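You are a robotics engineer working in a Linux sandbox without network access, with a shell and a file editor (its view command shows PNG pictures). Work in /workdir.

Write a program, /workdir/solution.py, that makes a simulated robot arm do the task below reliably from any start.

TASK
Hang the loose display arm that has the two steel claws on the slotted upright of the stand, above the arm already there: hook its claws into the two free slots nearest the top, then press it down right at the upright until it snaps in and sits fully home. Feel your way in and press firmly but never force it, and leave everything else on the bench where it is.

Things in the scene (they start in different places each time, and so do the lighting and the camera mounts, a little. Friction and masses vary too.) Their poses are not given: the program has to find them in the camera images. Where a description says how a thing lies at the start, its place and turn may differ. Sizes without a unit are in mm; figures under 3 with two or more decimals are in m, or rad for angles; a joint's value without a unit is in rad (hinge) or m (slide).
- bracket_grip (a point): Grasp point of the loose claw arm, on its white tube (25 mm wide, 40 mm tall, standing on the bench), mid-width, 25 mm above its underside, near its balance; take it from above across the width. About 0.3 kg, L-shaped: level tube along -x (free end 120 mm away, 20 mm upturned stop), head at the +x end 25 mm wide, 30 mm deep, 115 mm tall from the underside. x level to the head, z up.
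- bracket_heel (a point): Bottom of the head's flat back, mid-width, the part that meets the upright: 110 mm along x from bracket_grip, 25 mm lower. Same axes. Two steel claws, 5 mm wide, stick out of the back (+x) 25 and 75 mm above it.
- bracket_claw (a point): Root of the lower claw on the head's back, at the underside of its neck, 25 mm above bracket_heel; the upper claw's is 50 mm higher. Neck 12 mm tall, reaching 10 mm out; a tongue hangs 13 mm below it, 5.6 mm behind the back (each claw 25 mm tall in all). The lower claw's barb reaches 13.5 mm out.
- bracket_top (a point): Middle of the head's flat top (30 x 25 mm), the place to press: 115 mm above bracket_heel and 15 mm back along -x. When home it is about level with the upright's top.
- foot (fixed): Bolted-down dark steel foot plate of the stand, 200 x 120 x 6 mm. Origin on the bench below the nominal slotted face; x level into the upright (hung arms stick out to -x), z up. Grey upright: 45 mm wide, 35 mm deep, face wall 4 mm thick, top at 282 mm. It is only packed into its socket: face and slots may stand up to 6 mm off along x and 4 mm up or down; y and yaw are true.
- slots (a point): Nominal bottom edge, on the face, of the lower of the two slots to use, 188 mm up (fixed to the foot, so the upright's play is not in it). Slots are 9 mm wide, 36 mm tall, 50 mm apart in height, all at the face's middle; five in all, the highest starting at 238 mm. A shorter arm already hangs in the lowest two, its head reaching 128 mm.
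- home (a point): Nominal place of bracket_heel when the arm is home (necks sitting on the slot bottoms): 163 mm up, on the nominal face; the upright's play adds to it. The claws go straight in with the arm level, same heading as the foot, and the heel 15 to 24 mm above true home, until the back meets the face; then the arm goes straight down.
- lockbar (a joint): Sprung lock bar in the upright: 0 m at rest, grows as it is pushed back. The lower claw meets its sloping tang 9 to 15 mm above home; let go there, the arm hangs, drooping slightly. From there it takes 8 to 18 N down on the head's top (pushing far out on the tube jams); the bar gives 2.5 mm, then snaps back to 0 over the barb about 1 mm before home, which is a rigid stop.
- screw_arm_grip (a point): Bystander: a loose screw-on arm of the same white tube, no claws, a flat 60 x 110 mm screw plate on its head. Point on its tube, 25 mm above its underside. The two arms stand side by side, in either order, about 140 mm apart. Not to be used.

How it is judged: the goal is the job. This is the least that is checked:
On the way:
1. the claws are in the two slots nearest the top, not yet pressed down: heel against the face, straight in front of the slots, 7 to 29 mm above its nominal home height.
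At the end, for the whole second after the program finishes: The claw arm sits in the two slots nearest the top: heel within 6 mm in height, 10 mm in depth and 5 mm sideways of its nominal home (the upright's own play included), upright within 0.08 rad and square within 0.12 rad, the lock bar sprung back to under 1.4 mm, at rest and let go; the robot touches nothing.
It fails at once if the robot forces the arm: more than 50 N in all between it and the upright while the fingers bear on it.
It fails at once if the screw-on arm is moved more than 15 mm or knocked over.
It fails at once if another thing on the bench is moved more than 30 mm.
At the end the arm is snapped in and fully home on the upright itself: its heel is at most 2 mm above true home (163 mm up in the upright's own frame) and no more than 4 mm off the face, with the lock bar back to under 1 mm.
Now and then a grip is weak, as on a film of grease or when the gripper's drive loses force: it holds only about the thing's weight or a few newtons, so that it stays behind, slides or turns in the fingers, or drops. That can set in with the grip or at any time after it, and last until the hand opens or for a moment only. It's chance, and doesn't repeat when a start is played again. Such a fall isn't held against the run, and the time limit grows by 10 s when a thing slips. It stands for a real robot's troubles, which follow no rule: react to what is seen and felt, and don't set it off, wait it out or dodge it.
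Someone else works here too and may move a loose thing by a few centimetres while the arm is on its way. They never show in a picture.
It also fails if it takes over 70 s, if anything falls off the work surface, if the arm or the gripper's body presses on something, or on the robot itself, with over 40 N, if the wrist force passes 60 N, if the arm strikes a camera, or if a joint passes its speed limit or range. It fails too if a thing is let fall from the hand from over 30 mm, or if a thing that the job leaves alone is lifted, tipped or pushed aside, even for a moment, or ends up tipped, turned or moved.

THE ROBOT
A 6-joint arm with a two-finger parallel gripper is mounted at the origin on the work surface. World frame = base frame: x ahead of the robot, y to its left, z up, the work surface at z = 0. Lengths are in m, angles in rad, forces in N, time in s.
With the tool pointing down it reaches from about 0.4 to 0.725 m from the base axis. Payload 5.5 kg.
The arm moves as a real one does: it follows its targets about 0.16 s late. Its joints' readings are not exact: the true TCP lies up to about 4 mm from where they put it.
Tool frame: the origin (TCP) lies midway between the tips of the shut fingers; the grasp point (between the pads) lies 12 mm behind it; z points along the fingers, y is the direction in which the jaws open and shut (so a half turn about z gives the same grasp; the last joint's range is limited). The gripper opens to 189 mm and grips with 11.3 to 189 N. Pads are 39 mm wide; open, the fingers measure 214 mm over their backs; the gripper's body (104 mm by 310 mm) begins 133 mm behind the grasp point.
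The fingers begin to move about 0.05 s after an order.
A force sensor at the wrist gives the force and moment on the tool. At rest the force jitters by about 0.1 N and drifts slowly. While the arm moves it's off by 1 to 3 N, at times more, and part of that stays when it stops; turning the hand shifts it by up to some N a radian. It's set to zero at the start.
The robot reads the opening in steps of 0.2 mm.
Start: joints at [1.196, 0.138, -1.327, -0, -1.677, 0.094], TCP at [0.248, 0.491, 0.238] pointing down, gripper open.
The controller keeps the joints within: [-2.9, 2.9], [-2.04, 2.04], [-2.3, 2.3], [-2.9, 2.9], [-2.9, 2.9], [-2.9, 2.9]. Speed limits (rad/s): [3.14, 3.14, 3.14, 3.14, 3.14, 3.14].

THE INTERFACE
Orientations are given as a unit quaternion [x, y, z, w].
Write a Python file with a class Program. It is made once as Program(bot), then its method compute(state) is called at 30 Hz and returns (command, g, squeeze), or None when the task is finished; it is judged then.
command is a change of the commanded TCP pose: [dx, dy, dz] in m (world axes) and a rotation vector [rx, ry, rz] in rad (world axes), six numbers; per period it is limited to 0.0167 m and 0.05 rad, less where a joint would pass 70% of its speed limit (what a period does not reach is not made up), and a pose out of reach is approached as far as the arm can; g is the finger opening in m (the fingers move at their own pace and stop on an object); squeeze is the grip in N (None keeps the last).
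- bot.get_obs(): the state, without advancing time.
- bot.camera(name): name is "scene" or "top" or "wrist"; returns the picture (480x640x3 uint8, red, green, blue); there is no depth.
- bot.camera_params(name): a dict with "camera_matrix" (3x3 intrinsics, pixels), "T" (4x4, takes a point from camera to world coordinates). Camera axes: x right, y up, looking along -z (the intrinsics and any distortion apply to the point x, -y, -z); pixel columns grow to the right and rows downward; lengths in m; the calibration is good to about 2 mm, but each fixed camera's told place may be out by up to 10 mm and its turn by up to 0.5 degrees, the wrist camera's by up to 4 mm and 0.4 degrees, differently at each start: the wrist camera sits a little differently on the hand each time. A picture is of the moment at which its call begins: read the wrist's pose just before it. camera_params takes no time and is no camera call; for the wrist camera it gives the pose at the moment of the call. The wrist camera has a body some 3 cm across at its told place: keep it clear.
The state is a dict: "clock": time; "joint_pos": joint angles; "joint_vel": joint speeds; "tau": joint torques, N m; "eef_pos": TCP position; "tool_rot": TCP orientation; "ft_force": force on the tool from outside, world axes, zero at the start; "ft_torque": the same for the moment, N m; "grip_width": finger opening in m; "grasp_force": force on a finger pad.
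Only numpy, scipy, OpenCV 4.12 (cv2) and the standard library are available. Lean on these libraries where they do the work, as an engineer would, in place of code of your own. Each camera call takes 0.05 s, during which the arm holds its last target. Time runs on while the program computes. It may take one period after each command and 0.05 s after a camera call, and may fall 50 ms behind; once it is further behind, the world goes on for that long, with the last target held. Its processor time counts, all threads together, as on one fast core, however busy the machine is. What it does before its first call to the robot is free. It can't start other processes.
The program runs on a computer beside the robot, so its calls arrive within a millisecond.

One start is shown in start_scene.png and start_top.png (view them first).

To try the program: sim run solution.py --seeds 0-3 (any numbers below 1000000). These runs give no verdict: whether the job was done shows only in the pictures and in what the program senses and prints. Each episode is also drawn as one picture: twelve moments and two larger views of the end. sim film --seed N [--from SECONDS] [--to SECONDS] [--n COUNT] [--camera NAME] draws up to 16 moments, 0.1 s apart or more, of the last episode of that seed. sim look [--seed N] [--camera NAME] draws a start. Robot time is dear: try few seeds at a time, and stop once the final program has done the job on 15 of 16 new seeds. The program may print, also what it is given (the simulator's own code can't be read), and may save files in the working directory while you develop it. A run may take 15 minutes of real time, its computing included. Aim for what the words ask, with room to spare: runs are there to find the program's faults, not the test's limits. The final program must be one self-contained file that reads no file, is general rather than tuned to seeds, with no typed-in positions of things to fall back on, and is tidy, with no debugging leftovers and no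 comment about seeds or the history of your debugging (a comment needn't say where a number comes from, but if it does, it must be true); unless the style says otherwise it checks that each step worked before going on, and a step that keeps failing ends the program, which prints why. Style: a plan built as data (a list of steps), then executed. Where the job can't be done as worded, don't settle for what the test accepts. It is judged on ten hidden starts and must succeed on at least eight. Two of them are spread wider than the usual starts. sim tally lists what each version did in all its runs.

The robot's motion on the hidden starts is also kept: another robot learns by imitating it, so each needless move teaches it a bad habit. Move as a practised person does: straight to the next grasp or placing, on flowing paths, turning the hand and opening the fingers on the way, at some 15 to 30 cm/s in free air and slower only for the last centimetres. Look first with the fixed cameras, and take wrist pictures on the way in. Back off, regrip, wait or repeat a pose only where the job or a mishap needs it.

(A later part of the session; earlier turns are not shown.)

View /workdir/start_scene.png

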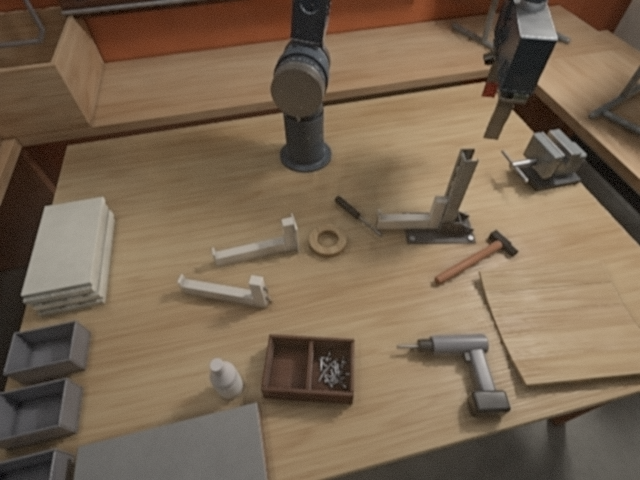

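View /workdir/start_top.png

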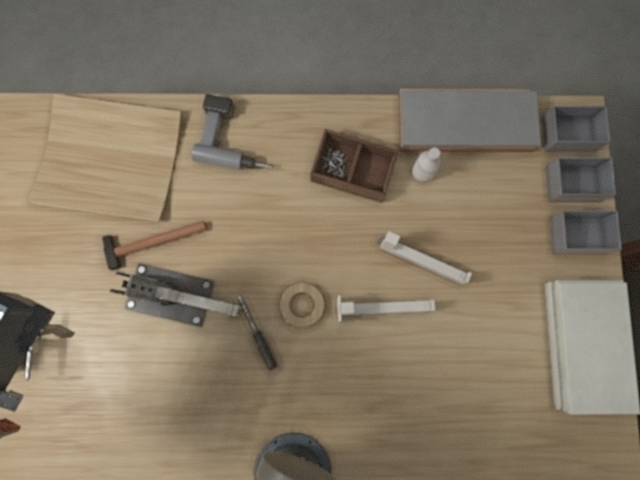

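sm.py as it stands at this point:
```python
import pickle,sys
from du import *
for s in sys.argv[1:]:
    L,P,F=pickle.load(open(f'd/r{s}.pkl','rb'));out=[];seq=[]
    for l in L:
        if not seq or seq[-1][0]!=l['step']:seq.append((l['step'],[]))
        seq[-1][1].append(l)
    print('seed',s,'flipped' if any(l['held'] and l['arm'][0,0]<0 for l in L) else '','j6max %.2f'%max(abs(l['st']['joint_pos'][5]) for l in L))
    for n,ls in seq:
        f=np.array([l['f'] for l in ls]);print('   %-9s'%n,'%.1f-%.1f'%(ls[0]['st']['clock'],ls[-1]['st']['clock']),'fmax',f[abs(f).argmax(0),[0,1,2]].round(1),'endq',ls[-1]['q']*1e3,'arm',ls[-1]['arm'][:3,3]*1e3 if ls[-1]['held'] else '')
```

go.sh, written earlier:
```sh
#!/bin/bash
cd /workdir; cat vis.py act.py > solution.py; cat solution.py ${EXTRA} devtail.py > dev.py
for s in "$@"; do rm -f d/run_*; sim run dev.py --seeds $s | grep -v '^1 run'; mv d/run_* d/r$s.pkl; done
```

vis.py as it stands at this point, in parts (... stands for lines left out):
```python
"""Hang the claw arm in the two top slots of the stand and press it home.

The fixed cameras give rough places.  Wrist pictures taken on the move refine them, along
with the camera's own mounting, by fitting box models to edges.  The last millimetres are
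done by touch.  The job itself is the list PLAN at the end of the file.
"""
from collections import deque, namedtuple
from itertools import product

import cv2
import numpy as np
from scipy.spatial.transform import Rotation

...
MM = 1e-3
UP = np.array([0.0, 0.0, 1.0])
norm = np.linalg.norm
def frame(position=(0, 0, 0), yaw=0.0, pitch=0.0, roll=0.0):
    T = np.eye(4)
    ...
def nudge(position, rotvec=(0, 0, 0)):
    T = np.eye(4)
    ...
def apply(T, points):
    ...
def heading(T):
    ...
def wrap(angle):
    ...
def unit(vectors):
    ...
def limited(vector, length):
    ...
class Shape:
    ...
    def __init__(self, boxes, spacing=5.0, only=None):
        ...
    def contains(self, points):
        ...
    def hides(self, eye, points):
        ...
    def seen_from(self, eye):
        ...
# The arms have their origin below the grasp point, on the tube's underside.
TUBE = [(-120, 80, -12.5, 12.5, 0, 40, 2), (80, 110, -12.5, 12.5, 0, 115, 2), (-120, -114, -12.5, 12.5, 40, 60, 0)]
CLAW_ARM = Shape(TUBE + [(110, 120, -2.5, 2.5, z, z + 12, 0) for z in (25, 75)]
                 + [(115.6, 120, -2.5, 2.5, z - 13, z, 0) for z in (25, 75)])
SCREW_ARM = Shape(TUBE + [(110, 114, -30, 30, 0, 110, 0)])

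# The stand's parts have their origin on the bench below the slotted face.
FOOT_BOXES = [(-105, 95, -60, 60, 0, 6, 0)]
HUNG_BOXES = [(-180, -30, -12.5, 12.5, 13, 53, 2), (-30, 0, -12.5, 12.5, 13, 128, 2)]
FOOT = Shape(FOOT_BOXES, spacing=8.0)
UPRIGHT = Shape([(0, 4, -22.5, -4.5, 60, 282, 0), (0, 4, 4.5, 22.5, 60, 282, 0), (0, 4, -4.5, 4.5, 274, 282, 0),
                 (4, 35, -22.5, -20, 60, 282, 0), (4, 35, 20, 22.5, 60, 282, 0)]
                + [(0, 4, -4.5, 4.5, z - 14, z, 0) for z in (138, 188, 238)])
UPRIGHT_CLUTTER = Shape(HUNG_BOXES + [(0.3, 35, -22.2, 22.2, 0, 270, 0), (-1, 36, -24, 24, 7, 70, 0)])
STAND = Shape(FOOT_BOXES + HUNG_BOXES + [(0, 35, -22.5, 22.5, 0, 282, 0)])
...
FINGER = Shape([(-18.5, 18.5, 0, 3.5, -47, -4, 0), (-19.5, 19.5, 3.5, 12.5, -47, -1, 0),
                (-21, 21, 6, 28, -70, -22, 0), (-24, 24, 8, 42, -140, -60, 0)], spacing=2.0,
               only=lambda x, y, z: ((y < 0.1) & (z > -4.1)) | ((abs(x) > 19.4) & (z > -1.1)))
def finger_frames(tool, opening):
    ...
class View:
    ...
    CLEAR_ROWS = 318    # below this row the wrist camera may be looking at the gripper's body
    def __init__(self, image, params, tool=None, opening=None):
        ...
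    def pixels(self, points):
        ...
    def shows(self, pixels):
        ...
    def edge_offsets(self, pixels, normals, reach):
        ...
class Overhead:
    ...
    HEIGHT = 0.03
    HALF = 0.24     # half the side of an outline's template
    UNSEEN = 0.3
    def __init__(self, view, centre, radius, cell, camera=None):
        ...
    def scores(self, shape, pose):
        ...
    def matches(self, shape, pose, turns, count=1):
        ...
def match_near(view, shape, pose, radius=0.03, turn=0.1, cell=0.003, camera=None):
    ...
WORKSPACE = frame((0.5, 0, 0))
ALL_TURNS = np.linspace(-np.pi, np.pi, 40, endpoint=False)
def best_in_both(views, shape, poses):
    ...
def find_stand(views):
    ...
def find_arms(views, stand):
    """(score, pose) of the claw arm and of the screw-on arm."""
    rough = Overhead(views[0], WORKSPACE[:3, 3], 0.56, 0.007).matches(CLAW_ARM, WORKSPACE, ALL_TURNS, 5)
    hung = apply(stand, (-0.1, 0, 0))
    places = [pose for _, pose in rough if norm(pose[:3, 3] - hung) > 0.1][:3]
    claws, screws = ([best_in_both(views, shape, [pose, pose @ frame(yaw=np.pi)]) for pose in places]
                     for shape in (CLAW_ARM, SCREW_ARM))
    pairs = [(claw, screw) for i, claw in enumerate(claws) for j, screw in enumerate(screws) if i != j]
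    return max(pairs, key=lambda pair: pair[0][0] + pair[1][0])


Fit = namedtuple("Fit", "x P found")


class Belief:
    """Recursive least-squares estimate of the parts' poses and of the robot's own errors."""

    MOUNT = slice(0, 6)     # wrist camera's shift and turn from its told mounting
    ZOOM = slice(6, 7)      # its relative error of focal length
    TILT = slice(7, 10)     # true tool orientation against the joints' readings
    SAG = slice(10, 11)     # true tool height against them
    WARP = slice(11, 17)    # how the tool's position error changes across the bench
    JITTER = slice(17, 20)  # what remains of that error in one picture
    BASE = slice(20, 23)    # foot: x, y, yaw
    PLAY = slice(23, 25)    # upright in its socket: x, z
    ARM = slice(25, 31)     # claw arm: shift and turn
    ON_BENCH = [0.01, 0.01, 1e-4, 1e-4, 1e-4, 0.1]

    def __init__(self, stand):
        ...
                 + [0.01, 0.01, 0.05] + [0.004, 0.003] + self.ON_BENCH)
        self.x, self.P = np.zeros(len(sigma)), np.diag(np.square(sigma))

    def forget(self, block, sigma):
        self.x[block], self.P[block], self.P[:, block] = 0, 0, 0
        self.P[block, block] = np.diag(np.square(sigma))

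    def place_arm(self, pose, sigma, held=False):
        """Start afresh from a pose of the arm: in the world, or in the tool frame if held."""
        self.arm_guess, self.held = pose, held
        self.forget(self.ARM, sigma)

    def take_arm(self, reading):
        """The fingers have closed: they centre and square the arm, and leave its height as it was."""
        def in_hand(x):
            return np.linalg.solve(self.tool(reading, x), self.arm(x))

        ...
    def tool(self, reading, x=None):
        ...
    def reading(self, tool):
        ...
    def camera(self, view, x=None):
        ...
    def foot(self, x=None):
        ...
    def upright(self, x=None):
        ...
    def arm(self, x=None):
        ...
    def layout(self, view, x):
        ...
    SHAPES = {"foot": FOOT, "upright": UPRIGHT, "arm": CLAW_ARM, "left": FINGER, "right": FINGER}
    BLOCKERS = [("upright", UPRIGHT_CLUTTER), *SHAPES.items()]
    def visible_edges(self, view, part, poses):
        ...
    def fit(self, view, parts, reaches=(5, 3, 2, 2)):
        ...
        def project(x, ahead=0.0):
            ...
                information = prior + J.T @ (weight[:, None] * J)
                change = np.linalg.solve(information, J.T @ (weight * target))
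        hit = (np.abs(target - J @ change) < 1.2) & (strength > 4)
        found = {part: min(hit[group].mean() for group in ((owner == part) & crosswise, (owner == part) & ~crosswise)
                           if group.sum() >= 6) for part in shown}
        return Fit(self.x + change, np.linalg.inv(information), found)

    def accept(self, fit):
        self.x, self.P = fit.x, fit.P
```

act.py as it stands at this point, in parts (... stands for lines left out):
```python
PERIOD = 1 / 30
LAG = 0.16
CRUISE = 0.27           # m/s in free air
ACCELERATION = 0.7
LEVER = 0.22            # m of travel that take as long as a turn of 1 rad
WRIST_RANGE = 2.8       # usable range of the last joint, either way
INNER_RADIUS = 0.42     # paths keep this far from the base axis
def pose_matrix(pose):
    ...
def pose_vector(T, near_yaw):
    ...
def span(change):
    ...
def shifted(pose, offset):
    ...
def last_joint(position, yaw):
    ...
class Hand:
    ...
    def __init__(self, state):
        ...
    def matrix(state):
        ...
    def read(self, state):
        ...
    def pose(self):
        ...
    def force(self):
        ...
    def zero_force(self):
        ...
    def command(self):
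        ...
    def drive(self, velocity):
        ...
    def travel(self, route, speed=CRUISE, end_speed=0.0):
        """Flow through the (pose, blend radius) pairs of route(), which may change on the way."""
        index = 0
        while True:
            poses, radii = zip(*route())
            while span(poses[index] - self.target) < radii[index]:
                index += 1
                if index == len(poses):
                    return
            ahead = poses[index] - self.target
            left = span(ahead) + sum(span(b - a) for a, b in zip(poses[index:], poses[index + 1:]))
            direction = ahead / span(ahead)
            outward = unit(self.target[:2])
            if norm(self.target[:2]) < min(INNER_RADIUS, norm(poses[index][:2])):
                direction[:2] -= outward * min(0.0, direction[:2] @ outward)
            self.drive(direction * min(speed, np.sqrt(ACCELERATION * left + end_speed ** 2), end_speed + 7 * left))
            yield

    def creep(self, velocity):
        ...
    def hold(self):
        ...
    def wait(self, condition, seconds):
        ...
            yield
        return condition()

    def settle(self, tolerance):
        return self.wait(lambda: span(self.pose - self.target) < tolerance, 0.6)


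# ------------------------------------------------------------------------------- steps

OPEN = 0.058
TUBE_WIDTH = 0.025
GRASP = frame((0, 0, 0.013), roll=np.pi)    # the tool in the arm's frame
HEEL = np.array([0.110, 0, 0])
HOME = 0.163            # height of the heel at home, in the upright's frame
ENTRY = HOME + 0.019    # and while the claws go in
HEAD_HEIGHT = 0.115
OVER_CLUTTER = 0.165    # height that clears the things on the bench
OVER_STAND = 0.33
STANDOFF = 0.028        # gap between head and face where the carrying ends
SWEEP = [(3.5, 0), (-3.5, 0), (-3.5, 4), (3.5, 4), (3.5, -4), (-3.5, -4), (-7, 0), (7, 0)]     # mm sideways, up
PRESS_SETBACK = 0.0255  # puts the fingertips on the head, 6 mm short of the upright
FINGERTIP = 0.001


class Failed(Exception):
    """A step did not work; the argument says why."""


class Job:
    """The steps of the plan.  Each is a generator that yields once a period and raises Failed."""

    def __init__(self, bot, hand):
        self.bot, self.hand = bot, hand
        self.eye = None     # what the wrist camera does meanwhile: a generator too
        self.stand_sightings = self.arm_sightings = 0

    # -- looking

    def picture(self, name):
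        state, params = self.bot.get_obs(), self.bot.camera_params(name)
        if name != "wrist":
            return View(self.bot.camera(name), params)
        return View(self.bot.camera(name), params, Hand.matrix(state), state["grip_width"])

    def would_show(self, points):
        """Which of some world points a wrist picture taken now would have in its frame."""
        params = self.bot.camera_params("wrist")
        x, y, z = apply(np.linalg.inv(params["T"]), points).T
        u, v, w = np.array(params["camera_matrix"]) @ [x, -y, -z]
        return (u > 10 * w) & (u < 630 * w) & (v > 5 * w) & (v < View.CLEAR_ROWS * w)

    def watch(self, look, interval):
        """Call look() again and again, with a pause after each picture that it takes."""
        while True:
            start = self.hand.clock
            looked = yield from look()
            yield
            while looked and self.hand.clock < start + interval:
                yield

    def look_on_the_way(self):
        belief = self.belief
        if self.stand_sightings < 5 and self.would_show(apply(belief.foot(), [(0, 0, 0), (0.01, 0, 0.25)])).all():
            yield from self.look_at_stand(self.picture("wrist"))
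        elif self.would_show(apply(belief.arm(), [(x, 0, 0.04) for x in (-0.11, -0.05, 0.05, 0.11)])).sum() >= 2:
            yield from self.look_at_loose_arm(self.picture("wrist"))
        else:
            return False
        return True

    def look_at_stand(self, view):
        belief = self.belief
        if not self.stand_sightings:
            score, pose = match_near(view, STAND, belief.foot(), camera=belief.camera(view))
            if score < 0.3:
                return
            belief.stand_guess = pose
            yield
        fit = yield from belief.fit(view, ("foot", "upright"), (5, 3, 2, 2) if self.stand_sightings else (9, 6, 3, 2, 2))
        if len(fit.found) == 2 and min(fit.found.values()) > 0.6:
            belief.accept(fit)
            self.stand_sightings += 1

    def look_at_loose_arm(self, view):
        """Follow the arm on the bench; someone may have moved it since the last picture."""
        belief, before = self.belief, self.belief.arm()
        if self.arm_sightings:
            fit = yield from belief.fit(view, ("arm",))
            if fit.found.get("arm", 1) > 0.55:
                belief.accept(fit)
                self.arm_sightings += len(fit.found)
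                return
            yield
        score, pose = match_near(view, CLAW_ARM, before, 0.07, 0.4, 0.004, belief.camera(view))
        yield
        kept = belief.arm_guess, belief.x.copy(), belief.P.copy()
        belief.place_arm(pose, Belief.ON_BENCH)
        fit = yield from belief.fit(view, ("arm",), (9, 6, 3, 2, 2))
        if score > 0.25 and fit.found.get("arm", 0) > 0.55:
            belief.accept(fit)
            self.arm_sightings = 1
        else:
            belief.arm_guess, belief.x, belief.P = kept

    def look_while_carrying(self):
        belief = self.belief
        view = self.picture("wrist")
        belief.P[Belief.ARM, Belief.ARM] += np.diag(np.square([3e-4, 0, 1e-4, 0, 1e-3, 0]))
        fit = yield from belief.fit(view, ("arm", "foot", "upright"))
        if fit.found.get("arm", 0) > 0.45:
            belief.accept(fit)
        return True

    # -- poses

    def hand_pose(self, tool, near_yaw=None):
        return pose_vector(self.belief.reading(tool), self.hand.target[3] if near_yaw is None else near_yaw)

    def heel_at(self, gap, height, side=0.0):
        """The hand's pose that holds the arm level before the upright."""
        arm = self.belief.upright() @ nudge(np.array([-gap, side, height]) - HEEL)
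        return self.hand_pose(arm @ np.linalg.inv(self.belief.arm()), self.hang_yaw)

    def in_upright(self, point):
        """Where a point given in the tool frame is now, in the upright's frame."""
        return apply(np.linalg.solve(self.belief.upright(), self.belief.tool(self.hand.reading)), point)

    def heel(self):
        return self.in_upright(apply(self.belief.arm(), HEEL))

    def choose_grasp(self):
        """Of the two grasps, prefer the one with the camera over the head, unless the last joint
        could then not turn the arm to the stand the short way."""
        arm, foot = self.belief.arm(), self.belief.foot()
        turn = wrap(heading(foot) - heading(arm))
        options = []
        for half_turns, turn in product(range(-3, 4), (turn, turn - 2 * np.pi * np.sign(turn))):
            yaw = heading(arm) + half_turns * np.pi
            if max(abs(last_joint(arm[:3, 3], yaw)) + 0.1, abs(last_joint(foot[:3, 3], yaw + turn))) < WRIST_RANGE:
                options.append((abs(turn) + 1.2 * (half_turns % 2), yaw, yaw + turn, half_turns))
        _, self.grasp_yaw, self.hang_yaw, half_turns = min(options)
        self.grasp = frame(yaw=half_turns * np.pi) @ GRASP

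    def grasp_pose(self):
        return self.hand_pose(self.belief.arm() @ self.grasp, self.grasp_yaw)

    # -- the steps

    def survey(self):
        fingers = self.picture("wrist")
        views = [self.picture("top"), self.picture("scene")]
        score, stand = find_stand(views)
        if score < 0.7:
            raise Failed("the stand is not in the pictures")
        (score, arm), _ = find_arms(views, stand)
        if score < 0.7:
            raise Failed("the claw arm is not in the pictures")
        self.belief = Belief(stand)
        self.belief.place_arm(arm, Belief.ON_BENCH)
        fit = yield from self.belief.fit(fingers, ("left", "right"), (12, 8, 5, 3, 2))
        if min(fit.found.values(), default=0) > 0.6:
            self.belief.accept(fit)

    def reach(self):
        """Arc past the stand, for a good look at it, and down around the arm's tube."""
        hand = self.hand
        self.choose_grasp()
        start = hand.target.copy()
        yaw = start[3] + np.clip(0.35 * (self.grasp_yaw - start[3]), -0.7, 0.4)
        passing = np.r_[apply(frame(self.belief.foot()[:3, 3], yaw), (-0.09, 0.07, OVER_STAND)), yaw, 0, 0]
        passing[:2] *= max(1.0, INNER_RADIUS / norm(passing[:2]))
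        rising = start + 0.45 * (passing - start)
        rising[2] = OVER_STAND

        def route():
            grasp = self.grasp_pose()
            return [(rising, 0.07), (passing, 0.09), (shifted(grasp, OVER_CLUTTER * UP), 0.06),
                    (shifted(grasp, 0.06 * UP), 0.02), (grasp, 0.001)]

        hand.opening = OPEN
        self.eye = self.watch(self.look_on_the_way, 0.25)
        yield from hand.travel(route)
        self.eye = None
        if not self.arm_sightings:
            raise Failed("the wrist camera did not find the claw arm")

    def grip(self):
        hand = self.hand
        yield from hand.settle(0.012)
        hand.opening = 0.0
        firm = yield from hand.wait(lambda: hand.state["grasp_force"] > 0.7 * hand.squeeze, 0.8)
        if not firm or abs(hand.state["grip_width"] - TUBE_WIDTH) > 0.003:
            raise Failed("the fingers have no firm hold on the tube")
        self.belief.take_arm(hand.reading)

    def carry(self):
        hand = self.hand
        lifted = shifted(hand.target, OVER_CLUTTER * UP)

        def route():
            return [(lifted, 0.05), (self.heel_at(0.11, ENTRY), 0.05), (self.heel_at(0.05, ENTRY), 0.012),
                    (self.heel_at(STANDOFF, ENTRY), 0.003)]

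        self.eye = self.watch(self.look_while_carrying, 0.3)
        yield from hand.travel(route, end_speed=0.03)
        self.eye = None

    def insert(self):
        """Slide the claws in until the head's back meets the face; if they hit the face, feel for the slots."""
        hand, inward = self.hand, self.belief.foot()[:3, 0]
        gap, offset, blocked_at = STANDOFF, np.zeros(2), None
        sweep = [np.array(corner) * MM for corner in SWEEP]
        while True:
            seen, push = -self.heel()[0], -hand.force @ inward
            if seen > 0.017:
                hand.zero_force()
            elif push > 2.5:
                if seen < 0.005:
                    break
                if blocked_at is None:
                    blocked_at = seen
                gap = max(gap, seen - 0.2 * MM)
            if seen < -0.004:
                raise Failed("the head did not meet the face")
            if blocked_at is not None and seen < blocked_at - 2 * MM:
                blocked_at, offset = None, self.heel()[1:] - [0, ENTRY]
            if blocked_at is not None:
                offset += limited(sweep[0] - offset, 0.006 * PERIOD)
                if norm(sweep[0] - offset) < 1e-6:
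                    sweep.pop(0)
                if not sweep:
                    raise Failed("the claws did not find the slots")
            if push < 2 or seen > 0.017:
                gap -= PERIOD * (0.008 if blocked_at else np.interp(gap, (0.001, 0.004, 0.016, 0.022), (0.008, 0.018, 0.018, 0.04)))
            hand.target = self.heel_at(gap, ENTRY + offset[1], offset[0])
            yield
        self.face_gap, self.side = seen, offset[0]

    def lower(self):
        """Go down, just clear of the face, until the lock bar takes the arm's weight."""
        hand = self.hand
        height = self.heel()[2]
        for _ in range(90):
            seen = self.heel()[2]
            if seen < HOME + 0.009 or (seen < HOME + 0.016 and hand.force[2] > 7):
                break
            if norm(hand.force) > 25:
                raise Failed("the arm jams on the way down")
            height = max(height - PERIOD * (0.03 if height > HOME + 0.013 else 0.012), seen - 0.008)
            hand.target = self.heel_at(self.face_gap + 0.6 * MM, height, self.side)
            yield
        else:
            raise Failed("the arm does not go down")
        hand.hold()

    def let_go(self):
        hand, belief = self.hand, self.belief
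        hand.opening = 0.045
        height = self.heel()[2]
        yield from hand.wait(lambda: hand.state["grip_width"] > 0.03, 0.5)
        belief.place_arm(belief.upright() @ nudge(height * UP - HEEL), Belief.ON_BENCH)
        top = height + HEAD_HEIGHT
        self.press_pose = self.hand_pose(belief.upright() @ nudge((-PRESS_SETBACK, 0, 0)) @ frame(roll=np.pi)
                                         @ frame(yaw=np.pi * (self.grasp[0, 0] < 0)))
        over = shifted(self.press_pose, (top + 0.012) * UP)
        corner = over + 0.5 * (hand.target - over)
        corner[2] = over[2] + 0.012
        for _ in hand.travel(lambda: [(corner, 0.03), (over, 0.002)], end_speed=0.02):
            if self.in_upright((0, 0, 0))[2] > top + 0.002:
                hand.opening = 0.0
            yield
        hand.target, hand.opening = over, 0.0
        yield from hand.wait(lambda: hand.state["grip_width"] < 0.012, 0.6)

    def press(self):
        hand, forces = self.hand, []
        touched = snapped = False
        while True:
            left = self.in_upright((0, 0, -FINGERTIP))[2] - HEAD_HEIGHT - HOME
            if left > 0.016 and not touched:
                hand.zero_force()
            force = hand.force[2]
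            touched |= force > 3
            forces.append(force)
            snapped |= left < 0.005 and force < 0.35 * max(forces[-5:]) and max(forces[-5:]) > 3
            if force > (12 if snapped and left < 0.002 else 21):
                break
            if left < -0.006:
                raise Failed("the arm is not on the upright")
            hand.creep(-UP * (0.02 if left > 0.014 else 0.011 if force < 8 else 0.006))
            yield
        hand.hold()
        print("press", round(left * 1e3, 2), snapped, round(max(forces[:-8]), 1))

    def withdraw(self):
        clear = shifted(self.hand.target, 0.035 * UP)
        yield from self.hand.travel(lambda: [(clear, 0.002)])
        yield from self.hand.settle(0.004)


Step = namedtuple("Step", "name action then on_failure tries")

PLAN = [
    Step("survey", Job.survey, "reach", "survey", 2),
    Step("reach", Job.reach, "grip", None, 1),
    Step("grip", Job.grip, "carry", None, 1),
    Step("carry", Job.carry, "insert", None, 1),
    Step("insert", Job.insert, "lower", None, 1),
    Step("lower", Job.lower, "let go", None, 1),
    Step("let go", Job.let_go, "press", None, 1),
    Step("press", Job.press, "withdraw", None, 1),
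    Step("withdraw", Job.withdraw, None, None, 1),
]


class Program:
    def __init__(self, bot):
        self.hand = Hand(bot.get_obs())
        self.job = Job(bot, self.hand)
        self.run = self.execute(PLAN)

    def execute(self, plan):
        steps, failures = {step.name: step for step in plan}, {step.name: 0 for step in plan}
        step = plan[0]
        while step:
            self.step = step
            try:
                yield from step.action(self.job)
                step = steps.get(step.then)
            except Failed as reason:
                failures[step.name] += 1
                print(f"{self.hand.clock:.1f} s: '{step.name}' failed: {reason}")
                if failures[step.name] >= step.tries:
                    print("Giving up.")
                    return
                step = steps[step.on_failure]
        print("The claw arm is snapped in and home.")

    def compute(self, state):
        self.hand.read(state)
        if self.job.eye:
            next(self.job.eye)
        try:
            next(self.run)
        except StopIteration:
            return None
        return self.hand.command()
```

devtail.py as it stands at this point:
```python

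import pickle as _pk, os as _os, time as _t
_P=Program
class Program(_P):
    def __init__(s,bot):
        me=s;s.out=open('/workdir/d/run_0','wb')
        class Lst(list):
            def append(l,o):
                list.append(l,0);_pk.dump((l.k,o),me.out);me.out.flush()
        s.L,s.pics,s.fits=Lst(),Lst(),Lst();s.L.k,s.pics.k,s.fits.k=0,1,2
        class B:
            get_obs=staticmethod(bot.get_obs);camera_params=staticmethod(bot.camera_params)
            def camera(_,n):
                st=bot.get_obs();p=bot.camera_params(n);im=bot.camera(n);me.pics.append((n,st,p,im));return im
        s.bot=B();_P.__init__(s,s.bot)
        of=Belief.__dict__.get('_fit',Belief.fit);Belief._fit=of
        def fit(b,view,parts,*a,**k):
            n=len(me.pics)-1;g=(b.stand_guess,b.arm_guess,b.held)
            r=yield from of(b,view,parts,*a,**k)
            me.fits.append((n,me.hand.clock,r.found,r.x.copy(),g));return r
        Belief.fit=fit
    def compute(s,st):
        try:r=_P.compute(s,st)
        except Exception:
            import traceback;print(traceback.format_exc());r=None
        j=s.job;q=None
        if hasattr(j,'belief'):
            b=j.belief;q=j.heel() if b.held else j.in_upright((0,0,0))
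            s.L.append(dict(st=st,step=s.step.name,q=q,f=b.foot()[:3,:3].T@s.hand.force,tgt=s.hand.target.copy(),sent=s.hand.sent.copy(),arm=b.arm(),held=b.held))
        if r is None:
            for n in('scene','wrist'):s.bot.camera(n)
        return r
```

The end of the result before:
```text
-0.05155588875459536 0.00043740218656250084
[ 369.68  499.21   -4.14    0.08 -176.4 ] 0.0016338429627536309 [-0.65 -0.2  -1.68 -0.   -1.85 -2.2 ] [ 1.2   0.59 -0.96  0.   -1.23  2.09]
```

```bash
cd /workdir; python3 - <<'E'
s=open('vis.py').read()
s=s.replace("(-105, 95, -60","(-100, 100, -60")
s=s.replace("""    def accept(self, fit):
        self.x, self.P = fit.x, fit.P
""",'''    def accept(self, fit):
        self.x, self.P = fit.x, fit.P

    def refit_arm(self, view, pose, sigma):
        """Fit the arm afresh from a rough pose; the belief changes only if that works."""
        trial = copy.deepcopy(self)
        trial.place_arm(pose, sigma)
        fit = yield from trial.fit(view, ("arm",), (9, 6, 3, 2, 2))
        if fit.found.get("arm", 0) < GOOD_FIT:
            return False
        self.arm_guess = pose
        self.accept(fit)
        return True

    def search_hand(self, view):
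        """The arm's likeliest pose after it has slid or turned between the fingers."""
        gradients = [np.dstack([cv2.Sobel(channel, cv2.CV_32F, *order, scale=0.125) for order in ((1, 0), (0, 1))])
                     for channel in (view.light, view.tint)]
        strength = np.abs(gradients[0]) + np.abs(gradients[1])
        strength = cv2.dilate(np.minimum(strength, 15), np.ones((3, 3)))
        poses, before = self.layout(view, self.x), self.arm()
        hand = poses["arm"] @ np.linalg.inv(before)
        shifts = np.array(list(product(np.arange(-30, 31, 1.0), [0], np.arange(-12, 25, 4.0)))) * MM
        best_score, best = 0, before
        for pitch in np.linspace(-0.4, 0.4, 17):
            pose = nudge((0, 0, 0), (0, pitch, 0)) @ before
            points, along = self.visible_edges(view, "arm", {**poses, "arm": hand @ pose})
            crosswise = along[:, 1] > 0.5
            if min(crosswise.sum(), (~crosswise).sum()) >= 6:
                pixels = view.pixels(apply(hand, apply(pose, points) + shifts[:, None]))
                seen = cv2.remap(strength, pixels.astype(np.float32), None, cv2.INTER_NEAREST)
                scores = seen[:, crosswise, 1].mean(1) + seen[:, ~crosswise, 0].mean(1) - 4 * abs(pitch)
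                if scores.max() > best_score:
                    best_score, best = scores.max(), nudge(shifts[scores.argmax()]) @ pose
            if round(pitch / 0.05) % 4 == 0:
                yield
        return best
''')
s=s.replace('''    def place_arm(self, pose, sigma, held=False):
        """Start afresh from a pose of the arm: in the world, or in the tool frame if held."""
        self.arm_guess, self.held = pose, held
        self.forget(self.ARM, sigma)
''','''    def place_arm(self, pose, sigma):
        """Start afresh from a pose of the arm: in the world, or in the tool frame while it is held."""
        self.arm_guess = pose
        self.forget(self.ARM, sigma)

    def leave_arm(self, pose):
        self.held = False
        self.place_arm(pose, self.ON_BENCH)
''')
s=s.replace("    ON_BENCH = [0.01, 0.01, 1e-4, 1e-4, 1e-4, 0.1]\n","    ON_BENCH = [0.01, 0.01, 1e-4, 1e-4, 1e-4, 0.1]\n    SLIPPED = [0.005, 1e-4, 0.005, 0.002, 0.05, 0.001]\n")
s=s.replace('Fit = namedtuple("Fit", "x P found")\n','Fit = namedtuple("Fit", "x P found")\nGOOD_FIT = 0.6      # share of a part\'s edge points that must be found\n')
s=s.replace("from collections","import copy\nfrom collections")
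open('vis.py','w').write(s)

s=open('act.py').read()
a=s.index("# ------------------------------------------------------------------------------- steps")
s=s[:a]+'''# ------------------------------------------------------------------------------- steps

OPEN = 0.058
TUBE_WIDTH = 0.025
SQUEEZE = 100.0
GRASP = frame((0, 0, 0.013), roll=np.pi)    # the tool in the arm's frame
HEEL = np.array([0.110, 0, 0])
HEAD_HEIGHT = 0.115
HOME = 0.163            # height of the heel at home, in the upright's frame
ENTRY = HOME + 0.019    # and while the claws go in
STANDOFF = 0.028        # gap between head and face where the carrying ends
PROBES = [(0, 0), (3, 0), (-3, 0), (0, 5), (0, -5), (6, 0), (-6, 0)]    # tries for the slots: mm sideways, up
PRESS_SETBACK = 0.0255  # puts the fingertips on the head, 6 mm short of the upright
OVER_CLUTTER = 0.165    # clears the things on the bench
OVER_STAND = 0.33


class Failed(Exception):
    """A step did not work; the argument says why."""


class Slipped(Failed):
    """The arm is still between the fingers, but badly held."""


class Lost(Failed):
    """The arm is not where it should be."""


class Job:
    """The steps of the plan.  Each is a generator that yields once a period and raises Failed."""

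    def __init__(self, bot, hand):
        self.bot, self.hand = bot, hand
        self.eye = None     # what the wrist camera does meanwhile: a generator too
        self.lookout = hand.target.copy()   # here the robot hides nothing from the fixed cameras
        self.stand_sightings, self.probe = 0, 0
        self.arm_seen, self.arm_misses, self.slips = False, 0, 0

    # -- looking

    def picture(self, name):
        state, params = self.bot.get_obs(), self.bot.camera_params(name)
        if name != "wrist":
            return View(self.bot.camera(name), params)
        return View(self.bot.camera(name), params, Hand.matrix(state), state["grip_width"])

    def would_show(self, points):
        """Which of some world points a wrist picture taken now would have in its frame."""
        params = self.bot.camera_params("wrist")
        x, y, z = apply(np.linalg.inv(params["T"]), points).T
        u, v, w = np.array(params["camera_matrix"]) @ [x, -y, -z]
        return (u > 10 * w) & (u < 630 * w) & (v > 5 * w) & (v < View.CLEAR_ROWS * w)

    def watch(self, look, interval):
        """Call look() again and again, with a pause after each picture that it takes."""
        while True:
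            start = self.hand.clock
            looked = yield from look()
            yield
            while looked and self.hand.clock < start + interval:
                yield

    def look_on_the_way(self):
        belief = self.belief
        if self.stand_sightings < 5 and self.would_show(apply(belief.foot(), [(0, 0, 0), (0.015, 0, 0.28)])).all():
            yield from self.look_at_stand(self.picture("wrist"))
        elif self.would_show(apply(belief.arm(), [(x, 0, 0.04) for x in (-0.11, -0.05, 0.05, 0.11)])).sum() >= 2:
            yield from self.look_at_loose_arm(self.picture("wrist"))
        else:
            return False
        return True

    def look_at_stand(self, view):
        belief, reaches = self.belief, (5, 3, 2, 2)
        if not self.stand_sightings:
            score, pose = match_near(view, STAND, belief.foot(), camera=belief.camera(view))
            if score < 0.3:
                return
            belief.stand_guess, reaches = pose, (9, 6, 3, 2, 2)
            yield
        fit = yield from belief.fit(view, ("foot", "upright"), reaches)
        if len(fit.found) == 2 and min(fit.found.values()) > GOOD_FIT:
            belief.accept(fit)
            self.stand_sightings += 1

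    def look_at_loose_arm(self, view):
        """Follow the arm on the bench; someone may have moved it since the last picture."""
        belief = self.belief
        if self.arm_seen:
            fit = yield from belief.fit(view, ("arm",))
            if fit.found.get("arm", 1) > GOOD_FIT:
                belief.accept(fit)
                return
            self.arm_seen = False
            yield
        score, pose = match_near(view, CLAW_ARM, belief.arm(), 0.07, 0.4, 0.004, belief.camera(view))
        yield
        self.arm_seen = score > 0.25 and (yield from belief.refit_arm(view, pose, Belief.ON_BENCH))

    def look_at_held_arm(self):
        """Follow the arm in the fingers, and the stand when it comes into view."""
        belief, before = self.belief, self.belief.arm()
        view = self.picture("wrist")
        belief.P[Belief.ARM, Belief.ARM] += np.diag(np.square([3e-4, 0, 1e-4, 0, 1e-3, 0]))
        fit = yield from belief.fit(view, ("arm", "foot", "upright"))
        if fit.found.get("arm", 0) > GOOD_FIT:
            belief.accept(fit)
            self.arm_misses = 0
        else:
            pose = yield from belief.search_hand(view)
            found = yield from belief.refit_arm(view, pose, Belief.SLIPPED)
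            self.arm_misses = 0 if found else self.arm_misses + 1
        self.slips += norm(apply(before, HEEL) - apply(belief.arm(), HEEL)) > 0.004
        return True

    # -- poses and checks

    def hand_pose(self, tool, near_yaw):
        return pose_vector(self.belief.reading(tool), near_yaw)

    def heel_at(self, gap, height):
        """The hand's pose that holds the arm level before the slots."""
        side, up = np.array(PROBES[self.probe]) * MM
        arm = self.belief.upright() @ nudge(np.array([-gap, side, height + up]) - HEEL)
        return self.hand_pose(arm @ np.linalg.inv(self.belief.arm()), self.hang_yaw)

    def in_upright(self, point):
        """Where a point given in the tool frame is now, in the upright's frame."""
        return apply(np.linalg.solve(self.belief.upright(), self.belief.tool(self.hand.reading)), point)

    def heel(self):
        """The heel's gap to the face and its height, taking the current try for the slots as right."""
        x, _, z = self.in_upright(apply(self.belief.arm(), HEEL))
        return -x, z - PROBES[self.probe][1] * MM

    def choose_grasp(self):
        """Of the two grasps, prefer the one with the camera over the head, unless the last joint
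        could then not turn the arm to the stand the short way."""
        arm, foot = self.belief.arm(), self.belief.foot()
        short = wrap(heading(foot) - heading(arm))
        options = []
        for half_turns, turn in product(range(-3, 4), (short, short - 2 * np.pi * np.sign(short))):
            yaw = heading(arm) + half_turns * np.pi
            if max(abs(last_joint(arm[:3, 3], yaw)) + 0.15, abs(last_joint(foot[:3, 3], yaw + turn))) < WRIST_RANGE:
                options.append((abs(turn) + 1.2 * (half_turns % 2), yaw, yaw + turn, half_turns))
        _, self.grasp_yaw, self.hang_yaw, half_turns = min(options)
        self.grasp = frame(yaw=half_turns * np.pi) @ GRASP

    def check_hold(self):
        if self.hand.state["grip_width"] < TUBE_WIDTH - 0.008:
            raise Lost("the arm has left the fingers")
        pose = self.belief.arm()
        sunk, tilt = pose[2, 3] - GRASP[2, 3], abs(pose[2, 0])
        if self.arm_misses >= 3 or self.slips >= 4 or sunk > 0.016 or tilt > 0.25:
            raise Slipped("the arm has slid or turned too far in the fingers")

    # -- the steps

    def survey(self):
        fingers = self.picture("wrist")
        views = [self.picture("top"), self.picture("scene")]
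        score, stand = find_stand(views)
        if score < 0.7:
            raise Failed("the stand is not in the pictures")
        (score, arm), (_, self.screw_arm) = find_arms(views, stand)
        if score < 0.7:
            raise Failed("the claw arm is not in the pictures")
        self.belief = Belief(stand)
        self.belief.leave_arm(arm)
        fit = yield from self.belief.fit(fingers, ("left", "right"), (12, 8, 5, 3, 2))
        if min(fit.found.values(), default=0) > GOOD_FIT:
            self.belief.accept(fit)

    def way_past_stand(self, goal, goal_yaw):
        """Waypoints that keep over the upright and give the wrist camera a good look at it."""
        start, foot = self.hand.target, self.belief.foot()[:3, 3]
        yaw = start[3] + np.clip(0.35 * (goal_yaw - start[3]), -0.7, 0.4)
        passing = np.r_[apply(frame(foot, yaw), (-0.1, 0.06, OVER_STAND)), yaw, 0, 0]
        passing[:2] = unit(passing[:2]) * np.clip(norm(passing[:2]), INNER_RADIUS, 0.66)
        if (start - passing)[:2] @ (goal[:2] - passing[:2]) > 0:
            return []
        rising = start + 0.45 * (passing - start)
        rising[2] = OVER_STAND
        return [(rising, 0.07), (passing, 0.09)]

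    def reach(self):
        """Come down around the tube, but no lower than its top unless the latest picture shows it."""
        hand, belief = self.hand, self.belief
        self.choose_grasp()
        grasp = self.hand_pose(belief.arm() @ self.grasp, self.grasp_yaw)
        near = span((grasp - hand.target) * [1, 1, 0, 1, 1, 1]) < 0.04
        way = [] if near else self.way_past_stand(grasp, self.grasp_yaw)
        hover = min(0.06, max(0.0, hand.target[2] - grasp[2]))

        def route():
            grasp = self.hand_pose(belief.arm() @ self.grasp, self.grasp_yaw)
            above = [] if near else [(shifted(grasp, OVER_CLUTTER * UP), 0.06)]
            if not self.arm_seen:
                return way + above + [(shifted(grasp, hover * UP), 0.0)] * 2
            return way + above + [(shifted(grasp, hover * UP), 0.02), (grasp, 0.001)]

        hand.opening, self.arm_seen = OPEN, False
        self.eye = self.watch(self.look_on_the_way, 0.25)
        deadline = hand.clock + 12
        for _ in hand.travel(route):
            if not self.arm_seen and hand.target[2] < 0.09:
                deadline = min(deadline, hand.clock + 1.5)
            if hand.clock > deadline:
                raise Lost("the wrist camera does not find the claw arm")
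            if norm(hand.forces[-1]) > 20:
                hand.hold()
                raise Lost("the fingers have run into something")
            yield

    def grip(self):
        hand = self.hand
        yield from hand.settle(0.008)
        hand.opening, hand.squeeze = 0.0, SQUEEZE
        firm = yield from hand.wait(lambda: hand.state["grasp_force"] > 0.7 * SQUEEZE, 0.7)
        if not firm or abs(hand.state["grip_width"] - TUBE_WIDTH) > 0.003:
            raise Failed("the fingers have no firm hold on the tube")
        self.picked_at, self.rest = hand.target.copy(), self.belief.arm()
        self.belief.take_arm(hand.reading)
        self.arm_misses = self.slips = self.probe = 0

    def carry(self):
        hand = self.hand
        lifted = shifted(hand.target, (ENTRY - 0.005) * UP)

        def route():
            return [(lifted, 0.05), (self.heel_at(0.11, ENTRY), 0.05), (self.heel_at(0.05, ENTRY), 0.012),
                    (self.heel_at(STANDOFF, ENTRY), 0.003)]

        self.eye = self.watch(self.look_at_held_arm, 0.3)
        for _ in hand.travel(route, end_speed=0.03):
            self.check_hold()
            if hand.pose[2] < 0.1 and (self.slips or hand.state["grasp_force"] < 0.3 * SQUEEZE):
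                raise Slipped("the grip is weak")
            yield

    def insert(self):
        """Slide the claws into the slots until the head's back meets the face."""
        hand, inward = self.hand, self.belief.foot()[:3, 0]
        aim, slips = STANDOFF, self.slips
        self.eye = self.watch(self.look_at_held_arm, 0.4)
        while aim > -0.005:
            self.check_hold()
            gap, _ = self.heel()
            if gap > 0.018:
                hand.zero_force()
                if self.slips > slips or self.arm_misses:
                    raise Failed("the arm has shifted in the fingers")
            else:
                self.eye = None
                if -hand.force @ inward > 2.5:
                    break
            aim -= PERIOD * np.interp(aim, (0.014, 0.024), (0.011, 0.04))
            hand.target = self.heel_at(aim, ENTRY)
            yield
        hand.hold()
        self.face_gap = gap
        if gap > 0.006:
            self.probe = (self.probe + 1) % len(PROBES)
            raise Failed("the claws have met the face beside the slots")

    def back_off(self):
        """Draw the claws out, at the height at which they go in, and line up for another try."""
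        hand = self.hand
        rise = max(0.0, ENTRY - self.heel()[1]) if self.heel()[0] < 0.006 else 0.0
        raised = shifted(hand.target, rise * UP)
        drawn = shifted(raised, -max(0.0, 0.018 - self.heel()[0]) * self.belief.foot()[:3, 0])
        yield from hand.travel(lambda: [(raised, 0.001)], speed=0.03)
        yield from hand.settle(0.002)
        self.eye = self.watch(self.look_at_held_arm, 0.3)
        for _ in hand.travel(lambda: [(drawn, 0.004), (self.heel_at(STANDOFF, ENTRY), 0.001)], speed=0.05):
            self.check_hold()
            yield
        yield from hand.settle(0.003)

    def lower(self):
        """Go down along the face until the lock bar takes the arm's weight."""
        hand, inward = self.hand, self.belief.foot()[:3, 0]
        aim, deadline = self.heel()[1], hand.clock + 2.5
        while True:
            self.check_hold()
            _, height = self.heel()
            support = hand.force[2] - 0.6 * abs(hand.force @ inward)    # less the friction on the face
            if height < HOME + 0.0095 or (height < HOME + 0.016 and support > 7):
                break
            if norm(hand.force) > 28 or hand.clock > deadline:
                hand.hold()
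                raise Failed("the arm jams on the way down")
            # The joints stick for some millimetres when they reverse, so the aim may run well ahead.
            aim = max(aim - PERIOD * (0.03 if aim > HOME + 0.012 else 0.012), height - 0.008)
            hand.target = self.heel_at(self.face_gap + 0.6 * MM, aim)
            yield
        hand.hold()
        touched_at = np.subtract(self.heel(), (self.face_gap, 0))
        expected = self.heel()
        yield from self.look_at_held_arm()
        gap, height = touched_at + np.subtract(self.heel(), expected)
        if self.arm_misses or gap > 0.006 or height > HOME + 0.018:
            raise Failed("the picture does not show the arm hooked in")

    def let_go(self):
        """Open, rise over the head, and shut the fingers there."""
        hand, upright = self.hand, self.belief.upright()
        _, height = self.heel()
        hand.opening = 0.045
        if not (yield from hand.wait(lambda: hand.state["grip_width"] > TUBE_WIDTH + 0.005, 1.0)):
            raise Failed("the fingers do not open")
        self.belief.leave_arm(upright @ nudge(height * UP - HEEL))
        top = height + HEAD_HEIGHT
        tool = upright @ nudge((-PRESS_SETBACK, 0, top + 0.01)) @ nudge(-self.grasp[:3, 3]) @ self.grasp
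        lean = np.clip((norm(tool[:2, 3]) - 0.70) / 0.45, 0, 0.08)      # for reach, if the stand is far out
        tool[:3, :3] = nudge((0, 0, 0), lean * unit(np.cross(tool[:3, 3], UP)))[:3, :3] @ tool[:3, :3]
        over = self.hand_pose(tool, self.hang_yaw)
        corner = over + 0.5 * (hand.target - over)
        corner[2] = over[2] + 0.014
        for _ in hand.travel(lambda: [(corner, 0.03), (over, 0.002)], end_speed=0.02):
            if self.in_upright((0, 0, 0))[2] > top + 0.002:
                hand.opening = 0.0
            yield
        hand.target, hand.opening = over, 0.0
        if not (yield from hand.wait(lambda: hand.state["grip_width"] < 0.012, 0.8)):
            raise Failed("the fingers do not shut over the head")

    def press(self):
        """Press on the head until it has snapped past the lock bar and stands on the rigid stop."""
        hand, recent = self.hand, deque(maxlen=5)
        touched = snapped = False
        while True:
            left = self.in_upright((0, 0, 0))[2] - HEAD_HEIGHT - HOME - PROBES[self.probe][1] * MM / 2
            if left > 0.014 and not touched:
                hand.zero_force()
            force = hand.force[2]
            recent.append(force)
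            touched |= force > 3
            snapped |= left < 0.005 and max(recent) > 3 and force < 0.35 * max(recent)
            if force > (12 if snapped and left < 0.001 else 21):
                break
            if left < -0.008:
                raise Lost("the arm is not on the upright")
            hand.creep(-UP * (0.02 if left > 0.013 else 0.011 if force < 8 else 0.006))
            yield
        hand.hold()
        if left > (0.003 if snapped else 0.0015):
            raise Failed(f"the arm stops {left / MM:.0f} mm above home")

    def ease_off(self):
        clear = shifted(self.hand.target, 0.016 * UP)
        yield from self.hand.travel(lambda: [(clear, 0.001)], speed=0.05)
        yield from self.hand.settle(0.003)

    def withdraw(self):
        clear = shifted(self.hand.target, 0.03 * UP)
        yield from self.hand.travel(lambda: [(clear, 0.002)])
        yield from self.hand.settle(0.004)

    def put_down(self):
        """Take a badly held arm back to where it stood, and let the bench level it in a light grip."""
        hand = self.hand
        way = []
        if norm((hand.target - self.picked_at)[:2]) > 0.03:
            high = max(hand.target[2], ENTRY + 0.02)
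            away = shifted(hand.target, -0.05 * self.belief.foot()[:3, 0])
            way = [(away, 0.025), (shifted(self.picked_at, high * UP), 0.04)]
        height = 0.11 if self.arm_misses else 0.03 + 0.15 * abs(self.belief.arm()[2, 0])
        low = shifted(self.picked_at, min(height, hand.pose[2] - self.picked_at[2]) * UP)
        for _ in hand.travel(lambda: way + [(low, 0.003)], end_speed=0.03):
            if hand.state["grip_width"] < TUBE_WIDTH - 0.008:
                raise Lost("the arm has left the fingers")
            yield
        hand.squeeze, hand.tare = 15.0, np.zeros(3)
        while hand.force[2] < 8 and hand.pose[2] > self.picked_at[2] + 0.001:
            hand.creep(-UP * (0.04 if hand.pose[2] > 0.04 else 0.02))
            yield
        hand.hold()
        self.belief.leave_arm(self.rest)

    def open_hand(self):
        self.hand.opening = OPEN
        if not (yield from self.hand.wait(lambda: self.hand.state["grip_width"] > OPEN - 0.008, 1.0)):
            raise Failed("the fingers do not open")

    def search(self):
        """Find the arm again: right below if it merely stayed behind, otherwise with the fixed cameras."""
        hand, belief = self.hand, self.belief
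        if belief.held and norm((hand.pose - self.picked_at)[:2]) < 0.02:
            belief.leave_arm(self.rest)
            hand.opening, self.arm_seen = OPEN, False
            stop = np.r_[self.picked_at[:2], max(hand.target[2], 0.08), self.picked_at[3:]]
            yield from hand.travel(lambda: [(stop, 0.003)])
            yield from hand.settle(0.005)
            yield from self.look_at_loose_arm(self.picture("wrist"))
            if self.arm_seen:
                return
        raise Lost("fell")


Step = namedtuple("Step", "name action then on_failure tries")
MISHAPS = {Lost: "search", Slipped: "put down"}

PLAN = [
    Step("survey", Job.survey, "reach", "survey", 2),
    Step("reach", Job.reach, "grip", "search", 4),
    Step("grip", Job.grip, "carry", "open", 4),
    Step("carry", Job.carry, "insert", "put down", 4),
    Step("insert", Job.insert, "lower", "back off", 9),
    Step("lower", Job.lower, "let go", "back off", 3),
    Step("let go", Job.let_go, "press", None, 1),
    Step("press", Job.press, "withdraw", "ease off", 3),
    Step("withdraw", Job.withdraw, None, None, 1),
    # Only after a mishap:
    Step("back off", Job.back_off, "insert", "put down", 3),
    Step("ease off", Job.ease_off, "press", None, 1),
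    Step("put down", Job.put_down, "open", "search", 3),
    Step("open", Job.open_hand, "reach", None, 1),
    Step("search", Job.search, "reach", None, 1),
]


class Program:
    def __init__(self, bot):
        self.hand = Hand(bot.get_obs())
        self.job = Job(bot, self.hand)
        self.run = self.execute(PLAN)

    def execute(self, plan):
        steps, failures = {step.name: step for step in plan}, Counter()
        self.step = plan[0]
        while self.step:
            step, self.job.eye = self.step, None
            try:
                yield from step.action(self.job)
                self.step = steps.get(step.then)
            except Failed as reason:
                failures[step.name] += 1
                print(f"{self.hand.clock:.1f} s, step '{step.name}': {reason}.")
                if failures[step.name] >= step.tries:
                    print("Giving up.")
                    return
                self.step = steps[MISHAPS.get(type(reason), step.on_failure)]
        print("The claw arm is snapped in and home.")

    def compute(self, state):
        self.hand.read(state)
        if self.job.eye:
            next(self.job.eye)
        try:
            next(self.run)
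        except StopIteration:
            return None
        return self.hand.command()
'''
s=s.replace("direction = ahead / span(ahead)","direction = ahead / (span(ahead) + 1e-9)")
open('act.py','w').write(s)
E
sed -i 's/import deque, namedtuple/import Counter, deque, namedtuple/' vis.py
sed -i 's/q=j.heel() if b.held/q=j.in_upright(apply(b.arm(),HEEL)) if b.held/; s/step=s.step.name/step=s.step.name if s.step else "end"/' devtail.py
./go.sh 0 2 5 6 7 8 | grep -v drawn; python3 sm.py 0 2 5 6 7 8 | grep -v 'survey\|end  '
```

```text
seed 0: ran (16.44 s, 0.17 s of it while the program computed)
  peaks (forces smoothed over 0.04 s; joint_speed as a share of its limit): {'wrist_N': 17.45, 'joint_speed': 0.58}
  printed:
    The claw arm is snapped in and home.
seed 2: ran (16.97 s, 0.13 s of it while the program computed)
  peaks (forces smoothed over 0.04 s; joint_speed as a share of its limit): {'wrist_N': 26.71, 'joint_speed': 0.25}; upsets: ['bracket was moved 19 mm at 4.0 s']
  printed:
    The claw arm is snapped in and home.
seed 5: ran (15.77 s, 0.23 s of it while the program computed)
  peaks (forces smoothed over 0.04 s; joint_speed as a share of its limit): {'wrist_N': 9.71, 'joint_speed': 0.22}
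  printed:
    14.4 s, step 'press': the arm is not on the upright.
    14.4 s, step 'search': fell.
    Giving up.
seed 6: ran (24.57 s, 0.27 s of it while the program computed)
  peaks (forces smoothed over 0.04 s; joint_speed as a share of its limit): {'wrist_N': 31.98, 'joint_speed': 0.36}
  printed:
    12.3 s, step 'lower': the arm jams on the way down.
    15.8 s, step 'lower': the arm jams on the way down.
    The claw arm is snapped in and home.
seed 7: ran (16.08 s, 0.18 s of it while the program computed)
  peaks (forces smoothed over 0.04 s; joint_speed as a share of its limit): {'wrist_N': 13.96, 'joint_speed': 0.58}
  printed:
    The claw arm is snapped in and home.
seed 8: ran (15.44 s, 0.16 s of it while the program computed)
  peaks (forces smoothed over 0.04 s; joint_speed as a share of its limit): {'wrist_N': 14.48, 'joint_speed': 0.2}; upsets: ['bracket was moved 16 mm at 4.0 s']
  printed:
    The claw arm is snapped in and home.
seed 0 flipped j6max 2.32
   reach     0.4-5.2 fmax [-4.7 -4.4  4.5] endq [-561.24 -222.05   17.43] arm 
   grip      5.2-5.4 fmax [-0.5 -1.4 -0.6] endq [-561.4  -221.97   12.9 ] arm 
   carry     5.5-8.8 fmax [-9.7 -6.6 -9.2] endq [-50.87   1.71 178.85] arm [-0.76  0.04 14.35]
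   insert    8.9-10.7 fmax [-0.8 -0.5  0.7] endq [ -1.91  -0.23 182.33] arm [-0.78  0.05 14.29]
   lower     10.8-11.8 fmax [-16.2   2.5   9.8] endq [ -1.76  -1.5  172.3 ] arm [-0.78  0.05 14.29]
   let go    11.8-12.9 fmax [-16.4  -1.9   9.3] endq [-41.45  -0.8  302.44] arm 
   press     12.9-14.5 fmax [-2.6  1.2 11.7] endq [-25.54  -0.02 276.3 ] arm 
   withdraw  14.6-15.0 fmax [-3.5  1.8 17.7] endq [-25.82   0.29 298.91] arm 
seed 2  j6max 1.90
   reach     0.3-5.7 fmax [-3.8  5.4 -5. ] endq [-562.01 -234.37   19.26] arm 
   grip      5.7-5.9 fmax [ 0.3 -2.2  1.4] endq [-562.03 -234.12   15.5 ] arm 
   carry     5.9-8.9 fmax [  4.9  -3.5 -10.4] endq [-46.72  -1.22 181.26] arm [-0.61  0.07 13.67]
   insert    8.9-10.9 fmax [-1.2 -0.7  0.6] endq [ -0.33  -0.1  182.51] arm [-0.65  0.06 13.56]
   lower     10.9-12.0 fmax [-24.3  -2.7  13.5] endq [ -0.12  -0.2  172.34] arm [-0.65  0.06 13.56]
   let go    12.1-13.1 fmax [-25.2  -3.7  13.6] endq [-37.56   0.77 301.83] arm 
   press     13.2-15.1 fmax [ 3.6  1.3 11.8] endq [-25.08  -0.11 275.46] arm 
   withdraw  15.1-15.5 fmax [-2.3  3.1 16.6] endq [-25.34   0.04 298.28] arm 
seed 5  j6max 1.14
   reach     0.4-4.5 fmax [-5.3 -3.5 -5.4] endq [-449.43 -121.12   21.89] arm 
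   grip      4.6-4.8 fmax [ 2.   1.8 -0.4] endq [-449.47 -121.1    16.73] arm 
   carry     4.9-7.2 fmax [ 5.3 -5.5 -9.3] endq [-48.43   0.64 180.23] arm [-0.27  0.03 14.45]
   insert    7.2-9.3 fmax [-2.1 -0.9 -0.6] endq [  0.04  -0.09 182.5 ] arm [-0.28  0.03 14.51]
   lower     9.3-10.6 fmax [-6.8  8.2  5.5] endq [  3.4   -2.16 170.66] arm [-0.28  0.03 14.51]
   let go    10.6-11.7 fmax [-4.1  8.5  6.1] endq [-38.72   0.01 309.74] arm 
   press     11.8-14.3 fmax [-0.7  1.   1.9] endq [-25.34  -0.07 270.34] arm 
   search    14.4-14.4 fmax [-0.  0.  0.] endq [-25.35  -0.07 269.97] arm 
seed 6  j6max 1.76
   reach     0.5-5.0 fmax [-7.  -3.6  6.2] endq [-490.12  -29.04   17.04] arm 
   grip      5.0-5.2 fmax [-3.2  1.9 -0.6] endq [-490.41  -28.57   11.93] arm 
   carry     5.2-9.6 fmax [-5.8  3.9 -8.9] endq [-50.5   -1.15 179.88] arm [ 0.62  0.08 14.68]
   insert    9.7-11.7 fmax [-0.9 -0.5  0.4] endq [  0.05  -0.1  182.51] arm [ 0.53  0.09 14.6 ]
   lower     11.7-12.3 fmax [-26.2   3.6   8.8] endq [  0.66  -1.14 178.  ] arm [ 0.53  0.09 14.6 ]
   back off  12.3-13.4 fmax [-27.6   6.3  10.3] endq [-24.57  -1.03 183.5 ] arm [ 0.42  0.09 14.44]
   insert    13.5-15.5 fmax [-1.   0.6 -1.2] endq [  0.22  -0.15 182.53] arm [ 0.35  0.1  14.35]
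   lower     15.5-15.8 fmax [-23.6   7.6   3.3] endq [  0.49  -0.4  182.24] arm [ 0.35  0.1  14.35]
   back off  15.8-16.6 fmax [-32.2   9.4   7.3] endq [-24.44  -1.56 183.53] arm [ 0.27  0.09 14.29]
   insert    16.6-18.7 fmax [0.8 0.5 1.2] endq [  0.02  -0.11 182.5 ] arm [ 0.21  0.1  14.2 ]
   lower     18.7-19.8 fmax [-23.    3.6  11. ] endq [  0.36  -1.57 172.18] arm [ 0.21  0.1  14.2 ]
   let go    19.9-21.0 fmax [-23.1  -3.5  10.5] endq [-38.92   0.42 301.83] arm 
   press     21.0-22.7 fmax [-1.8  2.6  9.5] endq [-25.15  -0.04 276.04] arm 
   withdraw  22.7-23.1 fmax [-0.8  3.2 15.4] endq [-25.21   0.27 298.91] arm 
seed 7 flipped j6max 2.17
   reach     0.4-5.3 fmax [-5.6  2.5  5.4] endq [-688.85  -82.67   18.52] arm 
   grip      5.3-5.5 fmax [-1.1  0.2 -1. ] endq [-688.97  -82.34   13.6 ] arm 
   carry     5.6-8.8 fmax [ -5.5  -4.4 -10.6] endq [-51.39   1.98 178.88] arm [-0.33  0.02 15.01]
   insert    8.8-10.7 fmax [1.  0.8 0.5] endq [ -1.8   -0.27 182.31] arm [-0.35  0.03 14.95]
   lower     10.8-11.4 fmax [-7.3  2.3  3.9] endq [ -1.55  -0.3  172.02] arm [-0.35  0.03 14.95]
   let go    11.5-12.6 fmax [-2.   1.8  6.9] endq [-41.01   0.36 301.56] arm 
   press     12.6-14.2 fmax [3.2 0.9 9.7] endq [-25.33  -0.19 275.78] arm 
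   withdraw  14.2-14.7 fmax [-2.5  2.  15.1] endq [-25.52   0.12 298.4 ] arm 
seed 8  j6max 1.67
   reach     0.3-5.1 fmax [-5.3 -2.1  4.7] endq [-489.63   77.23   16.13] arm 
   grip      5.1-5.3 fmax [-0.4 -1.1  1.2] endq [-488.99   77.19   12.98] arm 
   carry     5.4-7.8 fmax [-5.6 -3.5 -9.7] endq [-45.86  -0.85 184.08] arm [-0.32  0.05 13.61]
   insert    7.8-9.9 fmax [-1.  -0.5  0.7] endq [ -0.27  -0.07 182.48] arm [-0.24  0.06 13.6 ]
   lower     9.9-10.6 fmax [-13.7  -1.2   8. ] endq [ -0.01  -0.73 172.23] arm [-0.24  0.06 13.6 ]
   let go    10.7-11.7 fmax [-13.9  -2.1   7.8] endq [-39.59   0.33 302.69] arm 
   press     11.8-13.5 fmax [-2.4  1.1 10.7] endq [-25.45  -0.15 275.51] arm 
   withdraw  13.6-14.0 fmax [-1.7  2.7 16.5] endq [-25.5    0.16 298.42] arm
```

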